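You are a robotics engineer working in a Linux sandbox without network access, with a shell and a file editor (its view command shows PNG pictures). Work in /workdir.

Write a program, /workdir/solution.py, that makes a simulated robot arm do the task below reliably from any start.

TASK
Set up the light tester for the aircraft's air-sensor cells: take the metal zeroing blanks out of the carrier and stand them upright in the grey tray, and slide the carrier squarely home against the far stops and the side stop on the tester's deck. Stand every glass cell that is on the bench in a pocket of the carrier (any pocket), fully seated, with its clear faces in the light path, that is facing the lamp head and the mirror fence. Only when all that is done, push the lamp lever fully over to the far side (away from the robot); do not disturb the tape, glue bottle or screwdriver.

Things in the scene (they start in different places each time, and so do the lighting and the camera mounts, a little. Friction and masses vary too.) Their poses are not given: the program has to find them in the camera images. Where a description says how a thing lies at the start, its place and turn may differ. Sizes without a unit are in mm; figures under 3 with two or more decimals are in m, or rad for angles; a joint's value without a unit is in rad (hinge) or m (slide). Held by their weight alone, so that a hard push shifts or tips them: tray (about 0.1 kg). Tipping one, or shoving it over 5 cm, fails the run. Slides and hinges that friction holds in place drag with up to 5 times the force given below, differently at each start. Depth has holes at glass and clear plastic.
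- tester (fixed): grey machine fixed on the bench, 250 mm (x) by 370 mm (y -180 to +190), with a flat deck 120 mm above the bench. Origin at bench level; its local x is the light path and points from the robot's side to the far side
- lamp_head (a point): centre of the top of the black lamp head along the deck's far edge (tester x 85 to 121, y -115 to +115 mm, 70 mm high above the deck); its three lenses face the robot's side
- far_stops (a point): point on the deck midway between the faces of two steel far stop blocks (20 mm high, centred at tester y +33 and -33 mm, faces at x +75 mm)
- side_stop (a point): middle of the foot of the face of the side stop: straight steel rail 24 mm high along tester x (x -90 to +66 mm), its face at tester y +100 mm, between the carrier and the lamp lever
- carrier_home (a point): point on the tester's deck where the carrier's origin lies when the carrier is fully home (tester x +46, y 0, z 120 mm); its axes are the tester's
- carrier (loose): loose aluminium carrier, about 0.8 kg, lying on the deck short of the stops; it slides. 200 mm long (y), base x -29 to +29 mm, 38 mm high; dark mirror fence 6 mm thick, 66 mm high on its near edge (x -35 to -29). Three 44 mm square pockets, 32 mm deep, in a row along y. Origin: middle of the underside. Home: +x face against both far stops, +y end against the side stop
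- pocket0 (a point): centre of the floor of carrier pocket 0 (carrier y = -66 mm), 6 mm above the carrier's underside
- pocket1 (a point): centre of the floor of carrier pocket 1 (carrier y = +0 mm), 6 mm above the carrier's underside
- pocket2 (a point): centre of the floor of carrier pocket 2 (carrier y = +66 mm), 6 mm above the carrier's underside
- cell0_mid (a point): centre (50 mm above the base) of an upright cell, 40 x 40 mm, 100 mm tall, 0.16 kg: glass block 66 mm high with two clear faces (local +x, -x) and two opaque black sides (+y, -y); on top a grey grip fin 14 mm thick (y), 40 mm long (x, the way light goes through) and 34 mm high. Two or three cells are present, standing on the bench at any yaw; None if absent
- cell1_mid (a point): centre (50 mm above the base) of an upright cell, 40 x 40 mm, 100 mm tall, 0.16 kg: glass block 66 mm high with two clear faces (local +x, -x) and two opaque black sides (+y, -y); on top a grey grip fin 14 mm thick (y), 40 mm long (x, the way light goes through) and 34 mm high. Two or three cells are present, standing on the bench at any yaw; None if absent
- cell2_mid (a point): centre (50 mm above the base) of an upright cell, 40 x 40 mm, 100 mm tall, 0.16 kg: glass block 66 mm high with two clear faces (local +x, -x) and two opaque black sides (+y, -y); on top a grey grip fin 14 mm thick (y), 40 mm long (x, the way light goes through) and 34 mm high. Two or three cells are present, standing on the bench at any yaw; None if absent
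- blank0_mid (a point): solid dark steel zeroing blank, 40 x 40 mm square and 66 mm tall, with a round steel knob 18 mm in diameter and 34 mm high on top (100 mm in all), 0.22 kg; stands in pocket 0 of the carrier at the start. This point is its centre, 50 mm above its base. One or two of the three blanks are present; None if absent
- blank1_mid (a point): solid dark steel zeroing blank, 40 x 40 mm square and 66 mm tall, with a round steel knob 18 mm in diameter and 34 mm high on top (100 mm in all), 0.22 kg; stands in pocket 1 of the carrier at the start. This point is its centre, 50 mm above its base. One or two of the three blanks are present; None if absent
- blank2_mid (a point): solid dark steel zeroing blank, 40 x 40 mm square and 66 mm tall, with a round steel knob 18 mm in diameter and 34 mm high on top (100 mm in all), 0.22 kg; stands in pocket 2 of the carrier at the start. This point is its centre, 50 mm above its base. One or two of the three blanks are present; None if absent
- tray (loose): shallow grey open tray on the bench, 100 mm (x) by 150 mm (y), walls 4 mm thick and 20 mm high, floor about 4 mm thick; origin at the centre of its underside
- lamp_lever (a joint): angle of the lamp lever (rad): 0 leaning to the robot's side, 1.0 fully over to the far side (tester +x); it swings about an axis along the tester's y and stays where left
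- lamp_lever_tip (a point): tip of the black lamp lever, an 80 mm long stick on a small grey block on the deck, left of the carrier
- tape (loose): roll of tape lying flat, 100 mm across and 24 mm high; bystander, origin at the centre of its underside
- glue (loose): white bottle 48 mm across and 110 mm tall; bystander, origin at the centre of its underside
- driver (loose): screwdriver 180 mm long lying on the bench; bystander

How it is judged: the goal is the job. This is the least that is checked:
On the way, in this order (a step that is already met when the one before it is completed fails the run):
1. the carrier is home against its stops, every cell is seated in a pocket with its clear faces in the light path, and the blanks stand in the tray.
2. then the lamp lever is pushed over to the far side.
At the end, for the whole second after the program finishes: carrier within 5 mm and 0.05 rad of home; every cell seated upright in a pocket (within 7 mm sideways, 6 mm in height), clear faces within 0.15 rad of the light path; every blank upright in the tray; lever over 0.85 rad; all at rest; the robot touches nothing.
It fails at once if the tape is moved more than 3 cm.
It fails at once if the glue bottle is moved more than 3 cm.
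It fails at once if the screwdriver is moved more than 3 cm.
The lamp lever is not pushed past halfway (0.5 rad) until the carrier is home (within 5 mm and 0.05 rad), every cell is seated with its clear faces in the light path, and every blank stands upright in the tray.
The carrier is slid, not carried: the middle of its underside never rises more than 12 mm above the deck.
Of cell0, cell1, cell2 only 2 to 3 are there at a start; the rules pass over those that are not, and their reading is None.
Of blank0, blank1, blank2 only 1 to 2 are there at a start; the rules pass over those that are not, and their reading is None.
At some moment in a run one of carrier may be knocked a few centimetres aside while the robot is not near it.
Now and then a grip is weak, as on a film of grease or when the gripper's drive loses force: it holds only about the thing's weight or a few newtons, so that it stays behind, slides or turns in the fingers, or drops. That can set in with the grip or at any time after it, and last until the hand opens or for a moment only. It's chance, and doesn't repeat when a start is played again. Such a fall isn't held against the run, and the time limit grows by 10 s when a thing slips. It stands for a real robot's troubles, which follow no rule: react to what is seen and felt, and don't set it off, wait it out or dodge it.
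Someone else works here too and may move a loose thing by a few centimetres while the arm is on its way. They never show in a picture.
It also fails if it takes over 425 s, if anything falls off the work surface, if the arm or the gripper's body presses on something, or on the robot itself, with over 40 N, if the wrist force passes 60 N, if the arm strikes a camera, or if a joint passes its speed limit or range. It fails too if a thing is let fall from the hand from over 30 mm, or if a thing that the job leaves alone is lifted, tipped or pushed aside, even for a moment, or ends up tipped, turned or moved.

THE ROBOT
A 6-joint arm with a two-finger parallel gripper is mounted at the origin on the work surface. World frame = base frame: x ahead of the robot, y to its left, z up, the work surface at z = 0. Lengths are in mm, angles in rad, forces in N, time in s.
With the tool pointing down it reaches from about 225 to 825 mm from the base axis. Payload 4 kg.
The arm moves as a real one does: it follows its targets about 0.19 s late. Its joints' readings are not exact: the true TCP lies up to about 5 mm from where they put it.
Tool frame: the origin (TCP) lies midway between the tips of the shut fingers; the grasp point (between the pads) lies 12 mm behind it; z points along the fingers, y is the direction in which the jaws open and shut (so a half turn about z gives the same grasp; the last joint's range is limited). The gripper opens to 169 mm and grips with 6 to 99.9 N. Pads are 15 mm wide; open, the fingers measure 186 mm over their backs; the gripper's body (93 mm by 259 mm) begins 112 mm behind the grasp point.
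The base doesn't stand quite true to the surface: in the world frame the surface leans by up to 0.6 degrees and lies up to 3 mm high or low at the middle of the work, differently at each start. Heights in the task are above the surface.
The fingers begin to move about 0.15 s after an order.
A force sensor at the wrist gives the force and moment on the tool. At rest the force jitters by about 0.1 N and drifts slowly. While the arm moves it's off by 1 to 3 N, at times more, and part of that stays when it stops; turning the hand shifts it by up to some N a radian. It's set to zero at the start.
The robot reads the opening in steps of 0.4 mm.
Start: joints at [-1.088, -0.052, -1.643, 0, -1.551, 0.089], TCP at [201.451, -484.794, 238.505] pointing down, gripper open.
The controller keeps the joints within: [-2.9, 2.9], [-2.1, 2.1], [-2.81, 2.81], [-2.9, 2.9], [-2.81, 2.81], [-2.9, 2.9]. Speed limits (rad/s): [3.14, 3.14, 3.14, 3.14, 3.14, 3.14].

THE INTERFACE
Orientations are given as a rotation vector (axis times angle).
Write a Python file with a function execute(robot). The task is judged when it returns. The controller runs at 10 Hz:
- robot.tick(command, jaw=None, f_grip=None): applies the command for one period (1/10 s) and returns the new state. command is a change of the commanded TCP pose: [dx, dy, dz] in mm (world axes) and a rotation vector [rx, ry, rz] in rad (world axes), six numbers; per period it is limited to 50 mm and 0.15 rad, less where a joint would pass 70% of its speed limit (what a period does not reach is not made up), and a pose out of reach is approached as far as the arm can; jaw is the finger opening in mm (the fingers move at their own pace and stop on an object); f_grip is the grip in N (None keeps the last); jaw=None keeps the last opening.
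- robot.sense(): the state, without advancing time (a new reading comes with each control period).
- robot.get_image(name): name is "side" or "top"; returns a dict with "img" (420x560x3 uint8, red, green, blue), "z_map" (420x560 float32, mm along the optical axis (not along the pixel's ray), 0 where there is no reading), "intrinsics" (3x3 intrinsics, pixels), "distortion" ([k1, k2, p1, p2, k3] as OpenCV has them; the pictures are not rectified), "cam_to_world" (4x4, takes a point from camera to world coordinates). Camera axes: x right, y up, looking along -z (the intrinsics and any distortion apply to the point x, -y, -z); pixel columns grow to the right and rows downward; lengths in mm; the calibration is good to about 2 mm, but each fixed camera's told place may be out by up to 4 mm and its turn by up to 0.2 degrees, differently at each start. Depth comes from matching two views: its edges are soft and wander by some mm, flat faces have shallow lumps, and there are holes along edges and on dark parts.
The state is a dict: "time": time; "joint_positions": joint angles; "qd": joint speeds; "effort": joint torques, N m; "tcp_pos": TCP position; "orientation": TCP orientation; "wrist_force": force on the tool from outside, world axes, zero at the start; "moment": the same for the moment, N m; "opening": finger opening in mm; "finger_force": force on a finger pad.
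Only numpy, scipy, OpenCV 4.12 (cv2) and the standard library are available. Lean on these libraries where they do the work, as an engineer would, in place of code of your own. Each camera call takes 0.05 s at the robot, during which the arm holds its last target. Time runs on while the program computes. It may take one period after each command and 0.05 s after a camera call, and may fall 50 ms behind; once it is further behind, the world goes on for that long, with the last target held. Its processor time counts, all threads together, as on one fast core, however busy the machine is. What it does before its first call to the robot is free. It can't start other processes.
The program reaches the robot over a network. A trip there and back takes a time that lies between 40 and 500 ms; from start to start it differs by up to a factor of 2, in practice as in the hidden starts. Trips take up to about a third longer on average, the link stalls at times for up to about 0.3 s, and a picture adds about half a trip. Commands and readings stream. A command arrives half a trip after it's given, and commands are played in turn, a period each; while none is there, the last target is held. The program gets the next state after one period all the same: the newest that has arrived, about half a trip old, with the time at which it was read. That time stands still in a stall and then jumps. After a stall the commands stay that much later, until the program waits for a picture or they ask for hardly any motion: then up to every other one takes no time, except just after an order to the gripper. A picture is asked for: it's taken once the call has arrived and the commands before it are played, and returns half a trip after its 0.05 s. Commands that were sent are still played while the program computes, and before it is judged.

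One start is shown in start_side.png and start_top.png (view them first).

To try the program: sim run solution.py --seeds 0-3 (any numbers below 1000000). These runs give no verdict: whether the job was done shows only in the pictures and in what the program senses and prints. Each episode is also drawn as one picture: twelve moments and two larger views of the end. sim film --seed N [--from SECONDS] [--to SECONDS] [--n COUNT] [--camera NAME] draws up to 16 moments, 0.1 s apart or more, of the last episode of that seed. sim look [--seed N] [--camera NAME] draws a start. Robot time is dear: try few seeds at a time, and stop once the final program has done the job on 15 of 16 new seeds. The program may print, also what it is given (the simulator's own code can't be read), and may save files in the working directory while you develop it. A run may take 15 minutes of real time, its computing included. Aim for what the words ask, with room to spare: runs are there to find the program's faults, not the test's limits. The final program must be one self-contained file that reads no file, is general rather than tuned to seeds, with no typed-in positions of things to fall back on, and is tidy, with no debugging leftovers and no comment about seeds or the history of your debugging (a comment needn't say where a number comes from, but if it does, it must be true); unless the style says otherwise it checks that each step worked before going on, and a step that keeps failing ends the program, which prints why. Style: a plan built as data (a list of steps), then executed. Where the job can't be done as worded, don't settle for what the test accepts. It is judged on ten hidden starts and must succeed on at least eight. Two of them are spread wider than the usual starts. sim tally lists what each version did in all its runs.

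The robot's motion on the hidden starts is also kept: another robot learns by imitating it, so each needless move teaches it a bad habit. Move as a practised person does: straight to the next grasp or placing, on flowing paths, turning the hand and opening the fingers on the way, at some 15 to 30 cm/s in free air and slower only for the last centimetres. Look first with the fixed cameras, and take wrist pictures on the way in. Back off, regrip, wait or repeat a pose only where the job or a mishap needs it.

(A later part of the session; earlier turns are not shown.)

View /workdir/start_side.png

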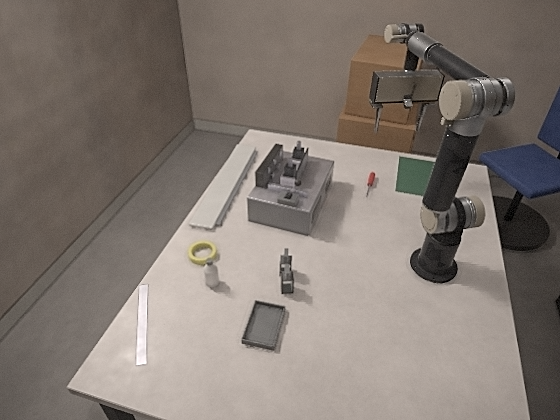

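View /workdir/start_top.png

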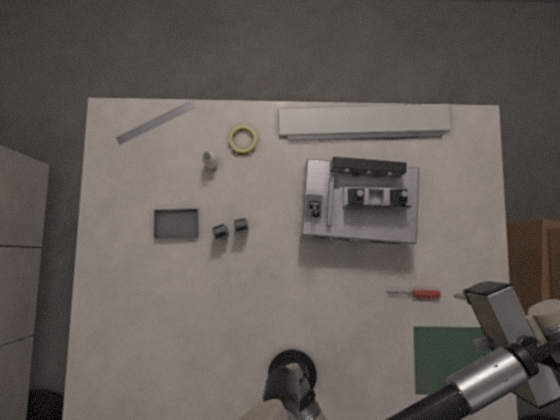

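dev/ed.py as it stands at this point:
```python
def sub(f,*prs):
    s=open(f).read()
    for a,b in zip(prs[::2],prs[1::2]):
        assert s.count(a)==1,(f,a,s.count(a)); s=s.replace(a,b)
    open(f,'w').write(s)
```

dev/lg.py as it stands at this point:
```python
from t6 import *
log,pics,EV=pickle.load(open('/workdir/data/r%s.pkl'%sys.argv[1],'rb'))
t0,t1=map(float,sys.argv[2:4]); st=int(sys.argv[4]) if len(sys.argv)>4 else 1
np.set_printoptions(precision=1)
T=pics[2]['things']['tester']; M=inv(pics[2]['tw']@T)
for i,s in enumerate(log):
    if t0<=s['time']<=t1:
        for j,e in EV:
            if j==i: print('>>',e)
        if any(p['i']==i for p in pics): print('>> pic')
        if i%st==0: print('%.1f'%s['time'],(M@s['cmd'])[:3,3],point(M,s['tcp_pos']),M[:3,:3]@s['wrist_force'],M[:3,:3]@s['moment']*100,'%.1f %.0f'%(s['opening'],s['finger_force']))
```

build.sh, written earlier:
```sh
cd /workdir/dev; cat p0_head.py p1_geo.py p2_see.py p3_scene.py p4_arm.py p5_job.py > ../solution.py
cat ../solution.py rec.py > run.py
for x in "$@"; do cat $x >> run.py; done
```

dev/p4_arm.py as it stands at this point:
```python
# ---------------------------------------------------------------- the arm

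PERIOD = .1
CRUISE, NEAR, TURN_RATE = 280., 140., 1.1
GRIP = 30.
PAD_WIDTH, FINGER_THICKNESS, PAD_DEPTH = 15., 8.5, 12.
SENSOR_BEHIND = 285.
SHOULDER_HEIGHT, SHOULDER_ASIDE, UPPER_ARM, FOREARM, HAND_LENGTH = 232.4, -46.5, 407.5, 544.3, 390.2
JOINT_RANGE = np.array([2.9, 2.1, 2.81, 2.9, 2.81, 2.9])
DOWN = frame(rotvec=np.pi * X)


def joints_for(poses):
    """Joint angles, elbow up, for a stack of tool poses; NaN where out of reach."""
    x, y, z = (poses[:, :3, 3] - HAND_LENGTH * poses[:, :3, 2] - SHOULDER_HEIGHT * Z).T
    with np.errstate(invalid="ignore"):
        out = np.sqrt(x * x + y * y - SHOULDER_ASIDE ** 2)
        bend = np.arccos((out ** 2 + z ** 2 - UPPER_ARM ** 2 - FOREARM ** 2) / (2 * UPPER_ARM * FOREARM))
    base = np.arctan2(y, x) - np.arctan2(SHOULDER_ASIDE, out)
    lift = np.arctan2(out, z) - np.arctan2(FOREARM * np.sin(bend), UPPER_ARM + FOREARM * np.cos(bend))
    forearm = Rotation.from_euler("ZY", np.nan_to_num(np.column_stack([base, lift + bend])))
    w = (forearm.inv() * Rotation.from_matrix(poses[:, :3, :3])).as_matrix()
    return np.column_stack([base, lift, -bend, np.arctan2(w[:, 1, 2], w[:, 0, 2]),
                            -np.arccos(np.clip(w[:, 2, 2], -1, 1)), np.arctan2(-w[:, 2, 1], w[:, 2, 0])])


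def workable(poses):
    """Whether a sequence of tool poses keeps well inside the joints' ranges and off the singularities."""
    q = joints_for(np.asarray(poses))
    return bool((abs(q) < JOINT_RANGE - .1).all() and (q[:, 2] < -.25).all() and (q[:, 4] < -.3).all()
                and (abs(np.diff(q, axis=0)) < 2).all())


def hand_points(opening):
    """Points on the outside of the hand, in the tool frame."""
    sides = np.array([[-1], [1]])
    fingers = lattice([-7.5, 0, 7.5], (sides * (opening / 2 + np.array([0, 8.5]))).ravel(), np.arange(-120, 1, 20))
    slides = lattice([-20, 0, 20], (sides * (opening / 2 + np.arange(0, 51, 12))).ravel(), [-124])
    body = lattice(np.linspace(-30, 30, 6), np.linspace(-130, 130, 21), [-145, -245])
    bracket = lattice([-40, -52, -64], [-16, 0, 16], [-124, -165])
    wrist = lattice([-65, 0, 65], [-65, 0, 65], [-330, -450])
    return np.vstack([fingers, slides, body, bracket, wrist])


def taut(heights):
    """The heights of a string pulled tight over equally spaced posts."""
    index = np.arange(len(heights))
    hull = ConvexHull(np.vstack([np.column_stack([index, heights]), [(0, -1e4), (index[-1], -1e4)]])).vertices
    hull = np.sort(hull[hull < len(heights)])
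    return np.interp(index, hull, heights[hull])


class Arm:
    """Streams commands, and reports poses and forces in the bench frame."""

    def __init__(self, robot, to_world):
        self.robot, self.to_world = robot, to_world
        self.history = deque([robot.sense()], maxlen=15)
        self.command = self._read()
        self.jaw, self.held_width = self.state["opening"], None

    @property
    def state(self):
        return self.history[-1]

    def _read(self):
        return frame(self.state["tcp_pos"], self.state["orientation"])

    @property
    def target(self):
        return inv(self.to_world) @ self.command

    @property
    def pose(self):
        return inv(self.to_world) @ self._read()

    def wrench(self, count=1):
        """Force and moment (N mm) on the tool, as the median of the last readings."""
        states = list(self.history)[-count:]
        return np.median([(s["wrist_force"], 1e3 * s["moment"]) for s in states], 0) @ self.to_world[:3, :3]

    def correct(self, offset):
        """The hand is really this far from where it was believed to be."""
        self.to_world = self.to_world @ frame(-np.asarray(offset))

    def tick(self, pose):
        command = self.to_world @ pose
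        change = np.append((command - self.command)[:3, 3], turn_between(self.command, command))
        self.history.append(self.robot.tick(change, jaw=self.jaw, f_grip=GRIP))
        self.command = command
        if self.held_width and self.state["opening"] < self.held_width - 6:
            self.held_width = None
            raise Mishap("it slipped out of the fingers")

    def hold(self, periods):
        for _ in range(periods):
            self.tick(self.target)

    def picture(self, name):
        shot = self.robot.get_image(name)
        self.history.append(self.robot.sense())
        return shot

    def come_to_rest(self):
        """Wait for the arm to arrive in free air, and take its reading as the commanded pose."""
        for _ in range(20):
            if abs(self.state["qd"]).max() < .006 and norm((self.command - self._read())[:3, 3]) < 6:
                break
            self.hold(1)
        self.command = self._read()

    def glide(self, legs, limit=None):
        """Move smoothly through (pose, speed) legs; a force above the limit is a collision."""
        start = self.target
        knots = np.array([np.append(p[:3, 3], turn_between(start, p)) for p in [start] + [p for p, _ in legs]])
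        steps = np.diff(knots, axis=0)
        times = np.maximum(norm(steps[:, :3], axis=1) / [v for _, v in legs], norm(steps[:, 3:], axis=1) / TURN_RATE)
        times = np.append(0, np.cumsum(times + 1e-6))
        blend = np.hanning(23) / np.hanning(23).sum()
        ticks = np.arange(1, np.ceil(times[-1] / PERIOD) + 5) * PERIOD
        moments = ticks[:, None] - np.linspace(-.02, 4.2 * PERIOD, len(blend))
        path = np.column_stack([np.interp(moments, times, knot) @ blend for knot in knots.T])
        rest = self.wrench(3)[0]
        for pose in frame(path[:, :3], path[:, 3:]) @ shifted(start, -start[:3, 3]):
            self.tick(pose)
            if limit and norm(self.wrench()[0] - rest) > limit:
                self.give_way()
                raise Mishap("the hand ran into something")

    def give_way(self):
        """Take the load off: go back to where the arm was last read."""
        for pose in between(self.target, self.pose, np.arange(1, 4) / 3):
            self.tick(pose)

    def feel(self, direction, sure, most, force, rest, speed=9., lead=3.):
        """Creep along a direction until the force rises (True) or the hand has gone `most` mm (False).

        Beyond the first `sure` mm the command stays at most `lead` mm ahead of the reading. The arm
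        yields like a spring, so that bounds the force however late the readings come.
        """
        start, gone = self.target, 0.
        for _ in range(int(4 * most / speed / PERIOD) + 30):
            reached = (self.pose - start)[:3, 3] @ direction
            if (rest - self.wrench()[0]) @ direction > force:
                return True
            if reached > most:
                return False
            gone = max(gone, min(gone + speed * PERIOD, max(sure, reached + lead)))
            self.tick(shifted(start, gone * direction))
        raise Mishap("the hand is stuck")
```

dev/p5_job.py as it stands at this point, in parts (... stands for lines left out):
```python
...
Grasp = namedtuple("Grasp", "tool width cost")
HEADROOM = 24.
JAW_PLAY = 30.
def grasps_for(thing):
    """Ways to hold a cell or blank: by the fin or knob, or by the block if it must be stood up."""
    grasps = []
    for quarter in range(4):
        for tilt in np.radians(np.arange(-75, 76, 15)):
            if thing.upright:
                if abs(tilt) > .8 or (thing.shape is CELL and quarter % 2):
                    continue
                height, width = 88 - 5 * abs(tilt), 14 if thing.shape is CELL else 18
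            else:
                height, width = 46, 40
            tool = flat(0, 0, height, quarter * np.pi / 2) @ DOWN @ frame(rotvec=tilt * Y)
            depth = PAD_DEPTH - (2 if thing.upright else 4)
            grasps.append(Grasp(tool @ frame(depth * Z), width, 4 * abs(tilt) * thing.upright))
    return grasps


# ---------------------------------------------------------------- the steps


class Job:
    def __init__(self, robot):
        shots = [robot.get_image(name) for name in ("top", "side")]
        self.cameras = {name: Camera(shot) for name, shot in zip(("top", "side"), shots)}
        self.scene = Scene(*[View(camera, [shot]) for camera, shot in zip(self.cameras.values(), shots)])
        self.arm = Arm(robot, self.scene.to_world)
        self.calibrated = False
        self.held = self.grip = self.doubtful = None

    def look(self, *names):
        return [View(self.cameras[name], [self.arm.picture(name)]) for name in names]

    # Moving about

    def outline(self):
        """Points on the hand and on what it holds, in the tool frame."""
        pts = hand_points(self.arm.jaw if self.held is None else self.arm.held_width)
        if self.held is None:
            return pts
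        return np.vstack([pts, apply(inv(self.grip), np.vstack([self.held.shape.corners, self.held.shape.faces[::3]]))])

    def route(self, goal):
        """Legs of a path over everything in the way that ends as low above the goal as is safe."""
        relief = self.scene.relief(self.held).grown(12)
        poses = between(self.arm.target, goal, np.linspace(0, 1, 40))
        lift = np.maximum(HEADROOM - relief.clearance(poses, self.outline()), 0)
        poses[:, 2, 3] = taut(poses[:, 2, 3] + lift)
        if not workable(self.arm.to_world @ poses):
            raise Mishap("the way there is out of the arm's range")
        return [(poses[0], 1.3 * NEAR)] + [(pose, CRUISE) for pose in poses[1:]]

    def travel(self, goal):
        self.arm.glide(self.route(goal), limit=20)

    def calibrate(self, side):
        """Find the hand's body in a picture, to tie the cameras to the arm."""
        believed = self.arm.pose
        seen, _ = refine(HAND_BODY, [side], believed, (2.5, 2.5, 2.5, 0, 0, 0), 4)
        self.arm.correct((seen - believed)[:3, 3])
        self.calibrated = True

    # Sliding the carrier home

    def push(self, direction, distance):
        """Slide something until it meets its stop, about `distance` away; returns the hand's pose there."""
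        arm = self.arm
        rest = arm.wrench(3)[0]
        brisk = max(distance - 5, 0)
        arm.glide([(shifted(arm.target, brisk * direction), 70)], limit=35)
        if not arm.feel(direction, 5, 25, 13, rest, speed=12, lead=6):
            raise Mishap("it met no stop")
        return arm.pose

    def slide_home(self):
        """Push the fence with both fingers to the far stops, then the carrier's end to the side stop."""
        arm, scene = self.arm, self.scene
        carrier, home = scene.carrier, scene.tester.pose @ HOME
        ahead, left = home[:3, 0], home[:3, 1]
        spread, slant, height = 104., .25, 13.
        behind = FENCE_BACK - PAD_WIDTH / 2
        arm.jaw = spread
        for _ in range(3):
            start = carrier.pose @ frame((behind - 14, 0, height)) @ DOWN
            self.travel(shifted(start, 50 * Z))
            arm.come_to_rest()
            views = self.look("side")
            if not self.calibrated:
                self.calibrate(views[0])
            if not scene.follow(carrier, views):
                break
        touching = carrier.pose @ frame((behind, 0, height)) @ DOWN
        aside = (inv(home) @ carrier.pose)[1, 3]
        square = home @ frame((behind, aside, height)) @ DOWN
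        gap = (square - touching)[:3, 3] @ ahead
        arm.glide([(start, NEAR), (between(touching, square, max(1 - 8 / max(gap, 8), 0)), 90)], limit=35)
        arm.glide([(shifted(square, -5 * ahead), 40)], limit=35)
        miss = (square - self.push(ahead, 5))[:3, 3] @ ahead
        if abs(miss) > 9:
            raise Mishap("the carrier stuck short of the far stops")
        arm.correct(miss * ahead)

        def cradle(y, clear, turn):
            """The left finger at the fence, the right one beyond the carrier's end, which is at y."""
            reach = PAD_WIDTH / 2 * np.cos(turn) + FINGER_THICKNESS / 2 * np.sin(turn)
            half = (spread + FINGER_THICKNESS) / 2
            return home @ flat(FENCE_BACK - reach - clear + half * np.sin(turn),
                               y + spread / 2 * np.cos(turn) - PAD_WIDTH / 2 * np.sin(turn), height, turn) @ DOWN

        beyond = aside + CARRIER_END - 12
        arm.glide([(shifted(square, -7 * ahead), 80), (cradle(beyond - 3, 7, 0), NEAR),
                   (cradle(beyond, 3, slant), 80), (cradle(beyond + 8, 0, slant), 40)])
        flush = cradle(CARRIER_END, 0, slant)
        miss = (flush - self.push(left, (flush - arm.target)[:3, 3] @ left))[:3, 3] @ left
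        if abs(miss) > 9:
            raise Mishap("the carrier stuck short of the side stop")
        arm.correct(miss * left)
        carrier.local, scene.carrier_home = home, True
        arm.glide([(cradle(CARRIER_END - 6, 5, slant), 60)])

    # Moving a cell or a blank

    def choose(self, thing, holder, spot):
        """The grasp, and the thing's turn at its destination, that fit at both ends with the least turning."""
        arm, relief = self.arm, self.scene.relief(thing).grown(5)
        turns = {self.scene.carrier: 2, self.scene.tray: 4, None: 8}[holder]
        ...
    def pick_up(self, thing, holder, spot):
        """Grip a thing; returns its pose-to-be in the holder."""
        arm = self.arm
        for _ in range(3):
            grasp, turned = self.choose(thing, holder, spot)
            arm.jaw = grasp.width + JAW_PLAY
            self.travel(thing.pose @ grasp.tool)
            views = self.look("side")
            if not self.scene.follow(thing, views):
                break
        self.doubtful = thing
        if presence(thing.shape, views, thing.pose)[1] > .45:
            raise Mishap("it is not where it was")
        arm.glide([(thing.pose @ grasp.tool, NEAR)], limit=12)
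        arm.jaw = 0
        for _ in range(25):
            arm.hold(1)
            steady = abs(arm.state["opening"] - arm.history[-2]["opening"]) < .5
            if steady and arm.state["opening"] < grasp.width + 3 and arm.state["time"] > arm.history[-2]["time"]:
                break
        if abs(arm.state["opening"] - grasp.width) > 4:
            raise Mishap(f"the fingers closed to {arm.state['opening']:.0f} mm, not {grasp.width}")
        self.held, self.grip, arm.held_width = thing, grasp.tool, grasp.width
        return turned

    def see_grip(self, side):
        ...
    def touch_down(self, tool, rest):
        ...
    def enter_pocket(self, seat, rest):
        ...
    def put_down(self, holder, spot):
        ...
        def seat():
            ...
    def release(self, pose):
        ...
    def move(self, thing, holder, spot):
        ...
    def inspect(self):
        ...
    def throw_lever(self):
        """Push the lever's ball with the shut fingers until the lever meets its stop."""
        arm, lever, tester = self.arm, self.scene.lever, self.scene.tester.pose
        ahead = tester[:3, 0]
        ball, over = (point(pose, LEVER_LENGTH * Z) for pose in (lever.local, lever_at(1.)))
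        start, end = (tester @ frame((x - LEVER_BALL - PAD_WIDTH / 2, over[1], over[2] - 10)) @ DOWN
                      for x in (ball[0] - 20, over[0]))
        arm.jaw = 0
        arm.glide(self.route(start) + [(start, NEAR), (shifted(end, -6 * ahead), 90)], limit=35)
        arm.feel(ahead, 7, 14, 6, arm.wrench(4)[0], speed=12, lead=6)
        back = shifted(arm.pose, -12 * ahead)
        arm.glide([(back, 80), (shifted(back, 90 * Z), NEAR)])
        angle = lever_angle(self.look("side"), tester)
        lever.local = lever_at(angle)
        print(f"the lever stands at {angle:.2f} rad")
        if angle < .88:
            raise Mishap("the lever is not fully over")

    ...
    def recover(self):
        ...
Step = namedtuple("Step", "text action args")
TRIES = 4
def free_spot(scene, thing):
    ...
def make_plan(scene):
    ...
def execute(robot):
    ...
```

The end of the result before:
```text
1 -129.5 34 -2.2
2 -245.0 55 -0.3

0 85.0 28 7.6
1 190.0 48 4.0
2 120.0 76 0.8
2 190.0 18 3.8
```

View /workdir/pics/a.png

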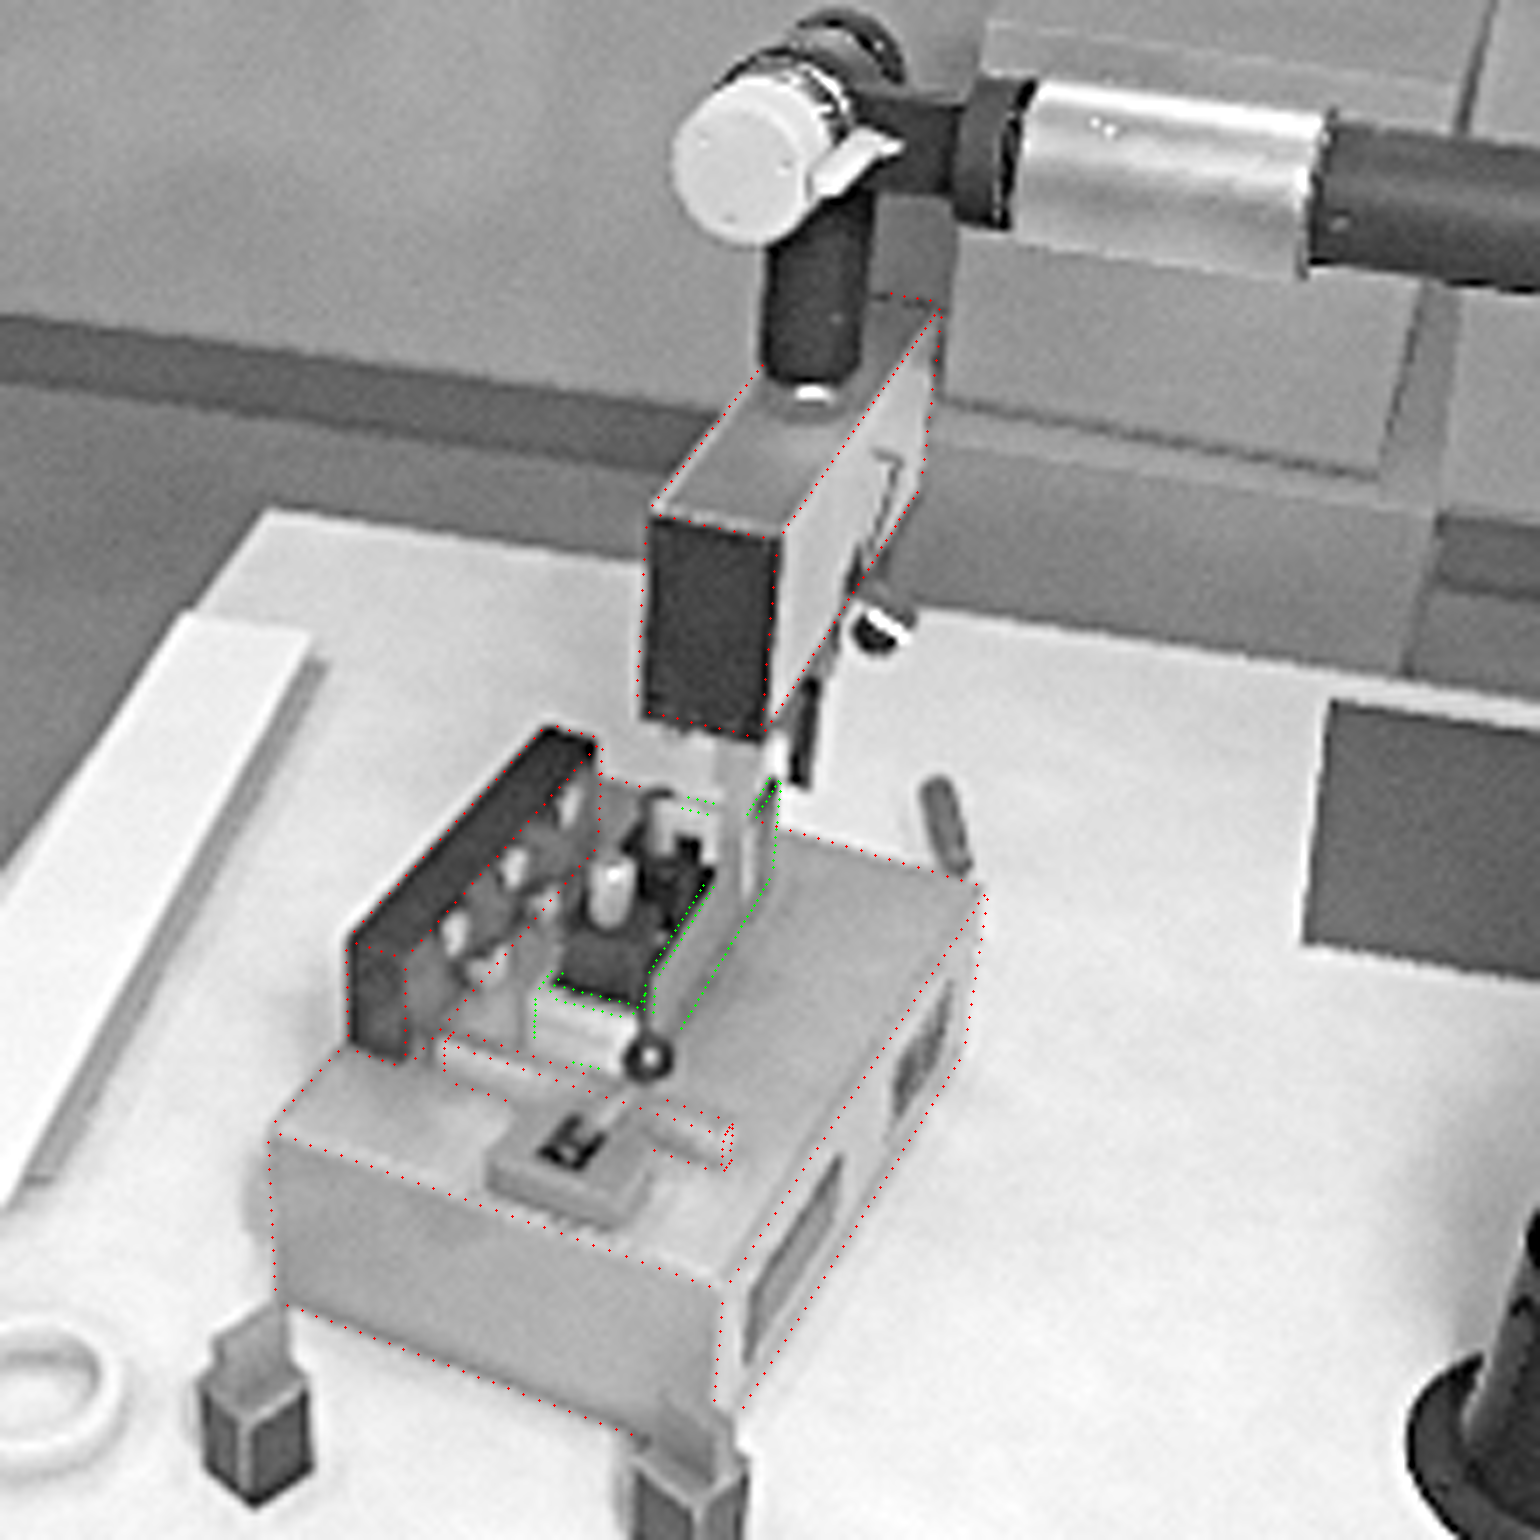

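```bash
cd /workdir/dev; python3 - <<'E'
from ed import sub
sub('p4_arm.py','SENSOR_BEHIND = 285.','SENSOR_BEHIND = 270.',
'''    fingers = lattice([-7.5, 0, 7.5], (sides * (opening / 2 + np.array([0, 8.5]))).ravel(), np.arange(-120, 1, 20))
    slides = lattice([-20, 0, 20],''','''    tips = lattice([-7.5, 0, 7.5], (sides * (opening / 2 + np.array([0, 9]))).ravel(), np.arange(-60, 1, 20))
    roots = lattice([-13, 0, 13], (sides * (opening / 2 + np.array([3, 14]))).ravel(), [-70, -100])
    slides = lattice([-28, -14, 0, 14, 28],''','np.vstack([fingers, slides','np.vstack([tips, roots, slides',
'''    def glide(self, legs, limit=None):
        """Move smoothly through (pose, speed) legs; a force above the limit is a collision."""''','''    def glide(self, legs, limit=None, jaw=None):
        """Move smoothly through (pose, speed) legs, setting the jaw once the first leg is done.

        A force above the limit is a collision.
        """''',
'''        for pose in frame(path[:, :3], path[:, 3:]) @ shifted(start, -start[:3, 3]):
''','''        for moment, pose in zip(moments.mean(1), frame(path[:, :3], path[:, 3:]) @ shifted(start, -start[:3, 3])):
            if jaw is not None and moment > times[1]:
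                self.jaw = jaw
''')
s=open('p5_job.py').read()
a,b=s.index('    def outline'),s.index('    def calibrate')
s=s[:a]+'''    def outline(self, jaw):
        """Points on the hand, now and with its next opening, and on what it holds, in the tool frame."""
        pts = [hand_points(self.arm.held_width or self.arm.jaw)]
        if jaw is not None:
            pts.append(hand_points(jaw))
        if self.held is not None:
            pts.append(apply(inv(self.grip), np.vstack([self.held.shape.corners, self.held.shape.faces[::3]])))
        return np.vstack(pts)

    def travel(self, goal, jaw=None, onward=()):
        """Go over everything in the way, to as low above the goal as is safe, and then along any onward legs."""
        relief = self.scene.relief(self.held).grown(12)
        poses = between(self.arm.target, goal, np.linspace(0, 1, 40))
        lift = np.maximum(HEADROOM - relief.clearance(poses, self.outline(jaw)), 0)
        poses[:, 2, 3] = taut(poses[:, 2, 3] + lift)
        if not workable(self.arm.to_world @ poses):
            raise Mishap("the way there is out of the arm's range")
        self.arm.glide([(poses[0], 1.3 * NEAR), *((pose, CRUISE) for pose in poses[1:]), *onward], 25, jaw)

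'''+s[b:]
a,b=s.index('    def push('),s.index('    # Moving a cell')
s=s[:a]+'''    def push_to_stop(self, legs, direction, rest):
        """Slide the carrier along legs that should end at a stop; where they really end corrects the hand's pose."""
        self.arm.glide(legs, limit=40)
        if not self.arm.feel(direction, 4, 14, 11, rest, speed=16, lead=8):
            raise Mishap("the carrier met no stop")
        miss = (legs[-1][0] - self.arm.pose)[:3, 3] @ direction
        if miss > (4 if self.touched else 11):
            raise Mishap("the carrier stuck short of a stop")
        self.arm.correct(miss * direction)

    def slide_home(self):
        """Push the fence with both fingers to the far stops, then the carrier's end to the side stop."""
        arm, scene = self.arm, self.scene
        carrier, home = scene.carrier, scene.tester.pose @ HOME
        ahead, left = home[:3, 0], home[:3, 1]
        spread, slant, height = 104., .25, 13.
        behind = FENCE_BACK - PAD_WIDTH / 2
        for _ in range(3):
            start = carrier.pose @ frame((behind - 14, 0, height)) @ DOWN
            self.travel(shifted(start, 60 * Z), spread)
            arm.come_to_rest()
            views = self.look("side")
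            if not self.touched:
                self.calibrate(views[0])
            if not scene.follow(carrier, views):
                break
        rest = arm.wrench(2)[0]
        aside = (inv(home) @ carrier.pose)[1, 3]
        square = home @ frame((behind, aside, height)) @ DOWN
        self.push_to_stop([(start, NEAR), (shifted(square, -8 * ahead), 90), (square, 35)], ahead, rest)

        def cradle(y, clear, turn=slant):
            """The left finger at the fence, the right finger's pad at y along the carrier's home."""
            reach = PAD_WIDTH / 2 * np.cos(turn) + FINGER_THICKNESS / 2 * np.sin(turn)
            half = (spread + FINGER_THICKNESS) / 2
            return home @ flat(FENCE_BACK - reach - clear + half * np.sin(turn),
                               y + spread / 2 * np.cos(turn) - PAD_WIDTH / 2 * np.sin(turn), height, turn) @ DOWN

        end = aside + CARRIER_END
        self.push_to_stop([(shifted(square, -8 * ahead), 80), (cradle(end - 20, 8, 0), NEAR), (cradle(end - 16, 3), 80),
                           (cradle(end - 8, 0), 60), (cradle(CARRIER_END - 7, 0), 80), (cradle(CARRIER_END, 0), 35)],
                          left, rest)
        carrier.local, scene.carrier_home, self.touched = home, True, True
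        arm.glide([(cradle(CARRIER_END - 8, 6), 80)])

'''+s[b:]
open('p5_job.py','w').write(s)
sub('p5_job.py','self.calibrated = False','self.touched = False','        self.calibrated = True\n','',
'''            arm.jaw = grasp.width + JAW_PLAY
            self.travel(thing.pose @ grasp.tool)''','''            self.travel(thing.pose @ grasp.tool, grasp.width + JAW_PLAY)''',
'''        arm.jaw = 0
        arm.glide(self.route(start) + [(start, NEAR), (shifted(end, -6 * ahead), 90)], limit=35)''','''        self.travel(start, 0, [(start, NEAR), (shifted(end, -6 * ahead), 90)])''')
E
cat > probe.py <<'E'

_td=Job.touch_down
def _t(self,tool,rest):
    arm=self.arm
    if self.held.shape is CELL:
        c=shifted(tool,20*Z); arm.glide([(c,40)]); arm.hold(8); T=self.scene.tester.pose; out=[]
        for d in (T[:3,1],T[:3,0]):
            r=arm.wrench(4)[0]; hit=arm.feel(d,0,5.5,1.0,r,speed=3,lead=2); out.append(2-(arm.pose-c)[:3,3]@d); arm.glide([(c,20)]); arm.hold(7)
        e=(inv(self.scene.carrier.pose)@tool@inv(self.grip))[:2,3]; e[1]-=66*round(e[1]/66)
        print('   TRUE offset at first aim x %.2f y %.2f'%(out[1]-e[0],out[0]-e[1]), 'shift',e.round(1))
    _td(self,tool,rest)
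Job.touch_down=_t
E
sh build.sh probe.py; cd ..; sim run dev/run.py --seeds 0
```

```text
seed 0: ran (105.67 s, 1.31 s of it while the program computed)
  peaks (forces smoothed over 0.04 s; joint_speed as a share of its limit): {'wrist_N': 29.59, 'joint_speed': 0.39}; upsets: ['carrier knocked at 48.3 s']
  printed:
      1.0 s: slide the carrier home
       correct [ 2.5  -2.42 -0.43]
       correct [-4.2   0.83 -0.  ]
       correct [1.3  6.55 0.  ]
      9.6 s: stand the blank 1 in the tray
    the blank 1 has shifted in the fingers
       grip [4.31 0.   2.67] [-0.    -0.009 -0.   ]
     18.5 s: seat the cell 2
       grip [-0.3  0.   1.8] [0. 0. 0.]
       TRUE offset at first aim x 0.83 y 0.04 shift [-0. -0.]
     36.4 s: stand the blank 2 in the tray
    the blank 2 has shifted in the fingers
       grip [ 5.25 -0.    3.83] [ 0.    -0.011 -0.   ]
    the tray has been moved by 5 mm
     45.0 s: seat the cell 0
    mishap: it slipped out of the fingers
     51.4 s: seat the cell 0
       grip [-1.2 -0.  -1.8] [-0.  0. -0.]
    the carrier has been moved by 28 mm
    the cell 0 touched the pocket's rim
       TRUE offset at first aim x 2.71 y -2.19 shift [-2.2  2.1]
     72.6 s: slide the carrier home
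       correct [ 0.09 -0.02  0.  ]
       correct [-0.12 -0.63 -0.  ]
     80.2 s: seat the cell 1
       grip [-0.26  0.    2.8 ] [-0. -0.  0.]
       TRUE offset at first aim x -0.17 y 0.74 shift [-0.  0.]
     97.6 s: inspect the set-up
     98.9 s: push the lamp lever over
    the lever stands at 1.02 rad
    done
    rec 36973
seed 0 drawn, picture: /workdir/pics/film_16_0.png
1 run
```

View /workdir/pics/film_16_0.png

```bash
cd /workdir/dev; python3 lg.py 36973 46.5 51.5; python3 lg.py 36973 14 19; python3 lg.py 36973 100 105
```

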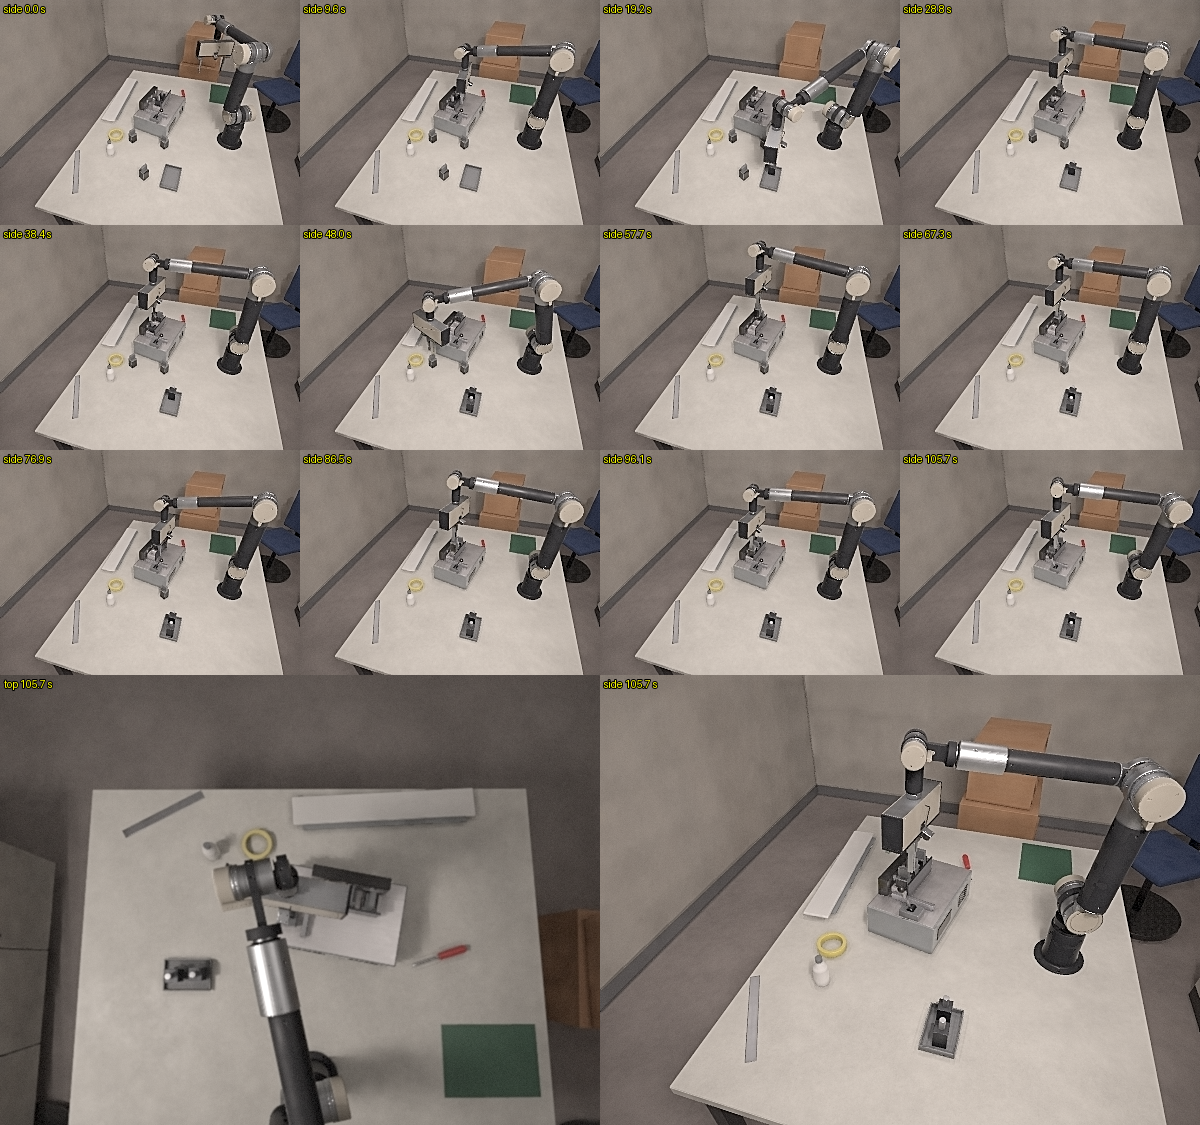

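```text
46.5 [-37.3 348.8 125.8] [-116.   394.   129.2] [-3.3 -2.3 -0.7] [-13.8   9.7   4. ] 44.0 0
46.6 [-12.7 335.4 125.5] [-91.3 380.7 129. ] [-2.6 -4.4 -0.2] [-15.4  10.3   5. ] 44.0 0
46.7 [ 11.9 322.  125.2] [-66.6 367.4 128.7] [-4.9 -3.6 -0.2] [-15.6   9.9   5.3] 44.0 0
46.8 [ 36.4 308.7 124.9] [-42.  354.  128.5] [-4.5 -4.8  0.2] [-14.5   8.5   4.9] 44.0 0
46.9 [ 57.8 297.  124.6] [-17.4 340.6 128.3] [-3.1 -2.7  0.7] [-16.7   9.3   5. ] 44.0 0
47.0 [ 70.2 290.3 124.5] [  7.2 327.3 128.1] [-3.8 -5.4  0.1] [-17.1   8.5   4.5] 44.0 0
47.1 [ 73.4 288.6 124.4] [ 31.1 314.1 127.8] [-3.2 -5.   0.6] [-18.8   7.7   5.3] 44.0 0
>> pic
47.6 [ 73.5 288.5 124.4] [ 73.4 289.  125.6] [-2.7 -5.5 -0. ] [-20.3   7.5   5.8] 44.0 0
47.7 [ 73.5 288.5 123.9] [ 73.4 289.3 125.1] [-2.8 -5.2  0.1] [-19.5   7.2   6.5] 44.0 0
47.8 [ 73.5 288.5 119.9] [ 73.1 289.9 124.7] [-2.5 -5.4  0. ] [-19.8   7.6   5.8] 44.0 0
47.9 [ 73.5 288.5 109.9] [ 72.9 290.2 124.5] [-2.3 -5.3  0. ] [-20.2   7.1   5.6] 44.0 0
48.0 [ 73.5 288.5  96.6] [ 73.1 289.6 123.8] [-2.5 -5.1  0.5] [-20.6   7.2   5.8] 44.0 0
48.1 [ 73.5 288.5  85.3] [ 73.6 290.  120. ] [-2.5 -5.2  0.8] [-19.6   6.8   6.6] 44.0 0
48.2 [ 73.5 288.5  79.6] [ 73.9 290.1 111.2] [-1.8 -5.4  0.3] [-20.2   5.8   6.7] 44.0 0
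48.3 [ 73.5 288.5  78.4] [ 73.7 289.6  99.3] [-2.7 -5.6 -0.1] [-19.7   7.4   5.7] 44.0 0
48.4 [ 73.5 288.5  78.4] [ 73.3 289.   88.1] [-2.3 -5.2 -0.8] [-18.6   7.3   5.2] 44.0 0
48.5 [ 73.5 288.5  78.4] [ 73.3 288.8  82.4] [-2.8 -5.4 -0.1] [-19.    8.1   6.3] 44.0 0
48.6 [ 73.5 288.5  78.4] [ 73.5 288.8  79.8] [-2.5 -5.8 -0.1] [-18.6   7.5   6. ] 44.0 0
48.7 [ 73.5 288.5  78.4] [ 73.7 288.9  79.1] [-2.7 -5.5  0.1] [-18.3   8.6   5.8] 42.9 0
48.8 [ 73.5 288.5  78.4] [ 73.8 288.9  78.8] [-2.6 -5.3  0.1] [-17.8   7.8   5.7] 24.6 0
48.9 [ 73.5 288.5  78.4] [ 74.1 288.9  78.6] [-2.5 -5.2 -0.2] [-20.8   8.7   5.9] 13.9 30
49.0 [ 73.5 288.5  78.4] [ 74.  289.   78.6] [-2.6 -5.3 -0.1] [-25.1   3.4   5.8] 13.9 30
49.1 [ 73.5 288.5  78.4] [ 74.  288.9  78.5] [-2.7 -5.4  0.3] [-23.6   4.4   6.5] 13.9 10
49.2 [ 73.5 288.5  79.1] [ 74.  289.   78.5] [-2.8 -5.4  0.2] [-24.    3.    5.8] 13.9 10
49.3 [ 73.5 288.3  84.4] [ 74.  289.   78.5] [-2.8 -5.4  0.3] [-24.3   4.2   5.2] 13.9 10
49.4 [ 73.2 285.9  98.4] [ 74.  289.   78.5] [-2.7 -5.3  0.4] [-24.    2.6   5.1] 13.9 10
49.5 [ 72.5 277.9 119.6] [ 73.9 288.9  78.5] [-1.6 -4.7  0.2] [ -9.8 -16.4   5.6] 13.9 10
49.6 [ 71.4 265.4 143.4] [ 71.6 286.9  82. ] [-3.3 -4.4 -2.4] [-16.7   7.7   6.4] 13.9 10
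49.7 [ 70.2 251.7 167.8] [ 71.7 284.   95.6] [-2.4 -4.9 -1. ] [-8.   9.7  4.9] 13.6 10
49.8 [ 69.  237.8 192. ] [ 72.3 276.6 118. ] [-2.7 -4.4 -0.3] [-12.    5.5   5.7] 1.5 0
>> mishap: it slipped out of the fingers
49.9 [ 67.6 222.3 214.9] [ 71.9 266.9 139. ] [-3.1 -3.3 -1.3] [-14.2   8.4   5.7] 0.4 0
50.0 [ 67.6 222.3 214.9] [ 71.1 254.2 162.8] [-1.8 -4.1 -0. ] [-15.    7.7   5.8] 0.4 0
50.1 [ 67.6 222.3 214.9] [ 70.1 240.4 186.6] [-2.7 -4.   0.8] [-19.8   8.    4.8] 0.4 0
50.2 [ 67.6 222.3 214.9] [ 69.2 227.2 204.6] [-2.2 -8.1  2.1] [-57.   -2.6   4.6] 1.5 0
50.3 [ 67.6 222.3 214.9] [ 68.6 223.2 211.4] [-3.  -5.   0.8] [-22.6   9.1   5.8] 19.8 0
50.4 [ 67.6 222.3 214.9] [ 67.9 222.1 213.2] [-3.3 -4.7  0.1] [-17.2   9.4   4.9] 40.4 0
50.5 [ 67.6 222.3 214.9] [ 67.6 222.3 213.6] [-3.2 -4.4 -0.3] [-16.5   9.3   5.4] 43.3 0
50.6 [ 67.6 222.3 214.9] [ 67.3 223.  214. ] [-3.3 -4.3 -0.2] [-16.3   9.2   5. ] 44.0 0
50.7 [ 67.6 222.3 214.9] [ 67.  224.  214.3] [-3.3 -4.5  0.2] [-17.1   8.9   4.4] 44.0 0
50.7 [ 67.6 222.3 214.9] [ 67.  224.1 214.3] [-3.3 -4.   0.3] [-13.3   9.5   5.7] 44.0 0
50.9 [ 67.6 222.3 214.9] [ 67.2 223.9 214.6] [-3.4 -4.3  0. ] [-14.8  10.3   4.4] 44.0 0
>>  51.4 s: seat the cell 0
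>> pic
51.5 [ 67.2 223.9 214.6] [ 67.7 222.8 214.8] [-3.3 -4.4  0. ] [-16.4   9.4   5.5] 44.0 0
14.0 [-32.9 102.5 328.1] [ 19.7  34.6 320.5] [-3.4 -3.  -0.3] [-15.4   5.6   2.2] 17.2 30
14.1 [-49.7 124.9 327.9] [  5.4  55.1 327.3] [-2.7 -1.6 -1.1] [-9.9  5.7  2.1] 17.2 30
14.2 [-66.5 147.3 327.8] [-10.7  76.9 329.5] [-2.4 -1.2 -2.1] [-7.3  8.   2.2] 17.2 30
14.3 [-83.2 169.6 327.1] [-28.7 101.2 330.2] [-2.8 -1.6 -1.4] [-8.   7.9  3.3] 17.2 30
14.4 [-98.9 190.6 322.4] [-44.2 122.  330.3] [-3.2 -1.8 -2.6] [-7.9  9.8  2.2] 17.2 30
14.5 [-113.1  209.6  310.2] [-61.4 144.9 330.1] [-2.6 -1.4 -1.4] [-7.6  8.3  2.8] 17.2 30
14.6 [-126.2  227.1  293.2] [-78.4 167.1 328.5] [-2.9 -2.3 -1.5] [-7.6  6.2  3.3] 17.2 30
14.7 [-139.2  244.4  275.4] [-95.1 187.3 323.2] [-3.1 -2.3 -0.7] [-3.9 11.2  2.5] 17.2 30
14.8 [-152.1  261.7  257.6] [-109.7  206.6  312.5] [-4.1 -1.4 -1. ] [-4.3  8.6  3.2] 17.2 30
14.9 [-165.   278.9  239.8] [-123.4  224.7  297.7] [-2.9 -2.6 -2.3] [-6.2  8.1  2.4] 17.2 30
15.0 [-178.   296.2  221.9] [-136.6  242.3  280.9] [-3.4 -2.5 -2.5] [-7.3  8.   2.4] 17.2 30
15.1 [-190.9  313.5  204.1] [-150.7  261.2  261.9] [-4.5 -1.7 -2.2] [-7.9  8.6  3.1] 17.2 30
15.2 [-203.9  330.8  186.3] [-163.6  278.5  244.3] [-2.6 -1.4 -3.1] [-6.9  7.   2.6] 17.2 30
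15.3 [-216.8  348.1  168.4] [-176.6  295.9  227.3] [-3.8 -1.8 -3. ] [-8.2  7.3  2.4] 17.2 30
15.4 [-229.7  365.4  150.6] [-188.4  311.8  211.2] [-2.2 -1.6 -1.7] [-8.3  6.8  2.6] 17.2 30
15.5 [-242.3  382.1  132.6] [-201.4  329.2  193.4] [-3.4 -2.2 -2.2] [-8.8  7.2  2.7] 17.2 30
15.6 [-252.2  395.4  116.9] [-214.3  346.6  175.6] [-1.7 -1.6 -1.8] [-7.   6.8  2.4] 17.2 30
15.7 [-257.1  401.9  108.3] [-227.2  363.8  157.7] [-2.3 -1.6 -1.7] [-5.3  9.2  3.1] 17.2 30
15.8 [-258.   403.1  106.5] [-239.1  380.1  140.4] [-3.3 -1.2 -2.4] [-3.2 15.7  2.5] 17.2 30
15.9 [-258.   403.1  106.4] [-249.   394.   124.6] [-3.7 -0.8 -3.2] [ 6.8 18.1  2.8] 17.2 30
16.0 [-258.   403.1  106.4] [-254.6  400.2  114.8] [-3.3 -1.4 -2.8] [ 0.2 14.3  2.7] 17.2 30
16.1 [-258.   403.1  106.4] [-256.7  402.6  110.1] [-3.3 -1.7 -2.7] [-4.8 11.8  3.6] 17.2 30
>> the blank 1 has shifted in the fingers
>>    grip [4.31 0.   2.67] [-0.    -0.009 -0.   ]
>> pic
16.8 [-258.   403.1  106.4] [-257.8  403.5  106.5] [-3.2 -1.9 -2. ] [-8.3  8.1  2.1] 17.2 30
16.9 [-257.9  403.2  105.9] [-257.8  403.6  106.4] [-3.1 -2.1 -2. ] [-8.2  7.6  3. ] 17.2 30
17.0 [-257.2  403.3  102. ] [-257.8  403.6  106.4] [-3.2 -2.  -2. ] [-7.1  8.6  2.3] 17.2 30
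17.1 [-255.6  403.6   93.4] [-257.8  403.6  106.3] [-3.1 -2.  -1.7] [-7.4  8.4  3. ] 17.2 30
17.2 [-254.3  403.9   85.9] [-257.8  403.6  105. ] [-3.4 -1.8 -1.2] [-8.2  7.8  3.3] 17.2 30
17.3 [-253.8  403.9   83.4] [-257.1  403.4  101. ] [-3.4 -2.2 -1.4] [-8.   9.7  2.5] 17.2 30
17.4 [-253.8  404.    83.3] [-255.9  403.4   94.3] [-3.4 -2.5 -2.2] [-8.   7.7  3. ] 17.2 30
17.5 [-253.8  404.    82.1] [-254.7  403.9   87.9] [-2.9 -2.3 -2.8] [-7.9  6.2  3.2] 17.2 30
17.6 [-253.8  404.    80.9] [-253.7  404.5   85. ] [-3.4 -2.  -3. ] [-8.3  6.6  3.6] 17.2 30
17.7 [-253.8  404.    79.7] [-253.2  404.7   83.5] [-3.4 -1.9 -2.2] [-9.6  6.4  3.2] 17.2 30
17.8 [-253.8  404.    78.5] [-253.3  404.6   82.5] [-4.  -1.9  1.4] [-1.7 21.5  3.5] 17.2 30
17.9 [-253.8  404.    78.3] [-253.8  404.5   82.3] [-4.  -1.6  6.3] [-2.9 28.2  2.3] 17.2 30
18.0 [-253.8  404.    78.3] [-253.7  404.7   82.3] [-5.2 -3.7 13.5] [-54.   60.4   3. ] 17.2 30
18.1 [-253.8  404.    78.4] [-253.6  404.8   82.3] [-5.6 -4.5 16.3] [-77.4  72.    2.6] 17.2 30
18.2 [-253.8  404.1   79.5] [-253.6  404.9   82.3] [-5.8 -4.9 17.8] [-90.6  76.3   3.9] 17.2 30
18.3 [-253.8  404.3   81.3] [-253.5  405.    82.1] [-4.  -3.3  6.2] [-22.5  17.7   3.4] 18.3 0
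18.4 [-253.8  404.5   82.6] [-253.3  405.4   79.6] [-3.1 -2.2  0.1] [-9.2  6.7  3.7] 36.7 0
18.5 [-253.8  404.5   82.8] [-253.8  404.5   79.4] [-3.2 -2.1  0.2] [-8.7  6.7  2.4] 46.6 0
>>  18.5 s: seat the cell 2
18.6 [-253.8  404.5   82.8] [-254.1  403.9   79.4] [-3.4 -2.1  0.5] [-7.6  6.8  2.8] 47.7 0
18.7 [-253.8  404.5   83.5] [-254.4  403.3   79.6] [-3.  -2.1 -0.3] [-9.   8.1  3.7] 48.1 0
18.8 [-253.8  404.5   88.8] [-254.2  403.6   80.4] [-3.2 -2.   0.2] [-7.4  7.4  2.6] 48.1 0
18.9 [-253.7  404.6  101.6] [-253.9  404.3   81.3] [-3.2 -1.8 -0.4] [-7.1  6.9  2.5] 48.1 0
19.0 [-252.1  405.8  116.8] [-253.7  404.7   83.5] [-3.  -1.8 -0.6] [-7.2  6.2  3. ] 48.1 0
100.1 [-51.9 121.7 249.9] [ 21.9  78.  249.8] [-1.3 -1.6  0.9] [-10.6   0.8   1.9] 4.4 0
100.2 [-74.8 135.4 248. ] [  1.3  91.1 252.3] [-2.7 -1.8  0.2] [-8.3  5.5  2.1] 0.4 0
100.3 [-91.8 145.7 238.2] [-21.5 105.3 253.2] [-2.6 -1.6  0.3] [-7.1  7.4  1.5] 0.4 0
100.4 [-99.1 150.8 220.5] [-45.3 119.7 252.9] [-2.2 -0.9  0.3] [-6.   7.3  0.8] 0.4 0
100.5 [-97.3 152.5 207.3] [-68.1 133.6 249.6] [-2.8 -0.3  0.4] [-4.9  8.   2.1] 0.4 0
100.6 [-90.  152.8 203.8] [-84.8 143.  240.4] [-4.8 -0.1  1.3] [ 2.5 21.4  1.9] 0.4 0
100.7 [-81.1 152.9 203.6] [-93.3 148.8 227. ] [-3.8 -0.9  0.2] [-0.2 22.5  2.7] 0.4 0
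100.8 [-72.1 152.9 203.6] [-94.1 151.6 215.8] [-3.4 -1.6 -0.3] [-3.5 19.6  2.1] 0.4 0
100.9 [-63.1 152.9 203.6] [-89.6 153.  208.8] [-2.8 -0.6  0. ] [-2.9  7.1  2.6] 0.4 0
101.0 [-54.1 152.9 203.6] [-84.3 152.7 204.2] [-13.3  -1.7   8.7] [ -0.3 250.4   2.9] 0.4 4
101.1 [-45.1 152.9 203.6] [-77.2 152.7 203.9] [-9.9 -1.4  5.7] [ -1.7 175.2   3.4] 0.4 3
101.2 [-36.1 152.9 203.6] [-67.8 153.  203.5] [-7.1 -1.7  4.1] [ -3.8 124.7   3.4] 0.4 2
101.3 [-27.1 152.9 203.6] [-58.1 153.2 203.3] [-6.6 -1.8  3.5] [ -9.  100.2   3.2] 0.4 2
101.4 [-19.1 152.9 203.6] [-48.2 153.4 203.3] [-6.4 -1.5  3.6] [-8.7 84.   2.6] 0.4 2
101.5 [-14.3 152.9 203.6] [-38.5 153.4 203.2] [-5.8 -1.9  2.8] [-4.2 75.7  2.8] 0.4 1
101.6 [-12.9 152.9 203.6] [-29.5 153.4 203.1] [-4.9 -1.5  1. ] [ 7.1 68.8  3.1] 0.4 1
101.7 [-12.9 152.9 203.6] [-22.3 153.3 202.5] [-4.8 -0.1 -1.8] [28.1 78.9  4.2] 0.4 2
101.8 [-11.7 152.9 203.6] [-17.8 153.1 202. ] [-5.8 -0.4 -3.3] [19.1 90.   3.5] 0.4 2
101.9 [-10.5 152.9 203.6] [-15.4 153.  202.1] [-6.2 -0.9 -3.1] [ 9.  96.   3.9] 0.4 2
102.0 [ -9.3 152.9 203.6] [-13.9 152.8 202.6] [-6.6 -0.9 -3. ] [  5.3 102.7   3.5] 0.4 2
102.1 [ -8.1 152.9 203.6] [-12.5 152.8 202.9] [-6.4 -1.1 -3.3] [ -0.4 105.6   3.7] 0.4 2
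102.2 [ -6.9 152.9 203.6] [-11.2 152.8 203.1] [-6.9 -1.3 -3.2] [ -2.  110.1   3.6] 0.4 2
102.3 [ -5.9 152.9 203.6] [ -9.9 152.8 203.2] [-7.  -1.1 -3.5] [ -3.2 114.    3.6] 0.4 2
102.4 [ -5.2 152.9 203.6] [ -8.9 152.8 203.2] [-11.5  -1.3  -2.1] [ -4.9 230.9   4. ] 0.4 4
102.5 [ -4.  152.9 203.6] [ -8.8 152.8 203.1] [-14.8  -0.4  -0.4] [ 15.8 315.7   5.7] 0.4 6
102.6 [ -2.9 152.9 203.6] [ -8.8 152.7 203.1] [-16.8  -0.8   0.4] [ 17.  370.4   5.3] 0.4 7
102.7 [ -3.2 152.9 203.6] [ -8.7 152.7 203.1] [-19.2  -0.9   1.6] [ 12.5 425.5   4.7] 0.4 8
102.8 [ -5.5 152.8 203.6] [ -8.7 152.7 203.1] [-21.6  -0.6   2.8] [  9.9 484.7   4.1] 0.4 9
102.9 [-11.1 152.8 203.6] [ -8.7 152.7 203. ] [-22.4  -0.8   3.3] [  7.3 511.    5. ] 0.4 10
103.0 [-17.2 152.8 206.3] [ -8.7 152.7 203.1] [-22.4  -0.8   3.2] [  7.  505.1   5.5] 0.4 10
103.1 [-20.3 152.8 214.8] [ -8.9 152.8 203.3] [-12.8  -0.4  -4.8] [ 11.9 270.3   5. ] 0.4 5
103.2 [-20.8 152.8 227.8] [ -9.2 152.9 204.6] [-4.1 -1.  -2.5] [ 0.9 51.6  2.8] 0.4 1
103.3 [-20.8 152.8 241.8] [-10.3 153.1 209.6] [-2.3 -1.1  0.4] [-6.3  6.3  1.6] 0.4 0
103.4 [-20.8 152.8 255.8] [-16.2 152.  215.3] [-2.9 -1.3 -1.5] [-4.9  7.3  2.7] 0.4 0
103.5 [-20.8 152.8 269.7] [-19.4 151.6 226.9] [-2.8 -1.7 -0.7] [-5.2  9.2  1.9] 0.4 0
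103.6 [-20.8 152.8 282.5] [-19.9 151.8 239.3] [-3.2 -2.3 -1. ] [-5.4  8.5  2.1] 0.4 0
103.7 [-20.8 152.8 290.5] [-20.1 152.1 253.2] [-2.7 -0.9 -0.4] [-5.2  8.9  2.1] 0.4 0
103.8 [-20.8 152.8 293. ] [-20.3 152.5 267.1] [-2.3 -1.1  0.1] [-5.4  8.1  1.7] 0.4 0
```

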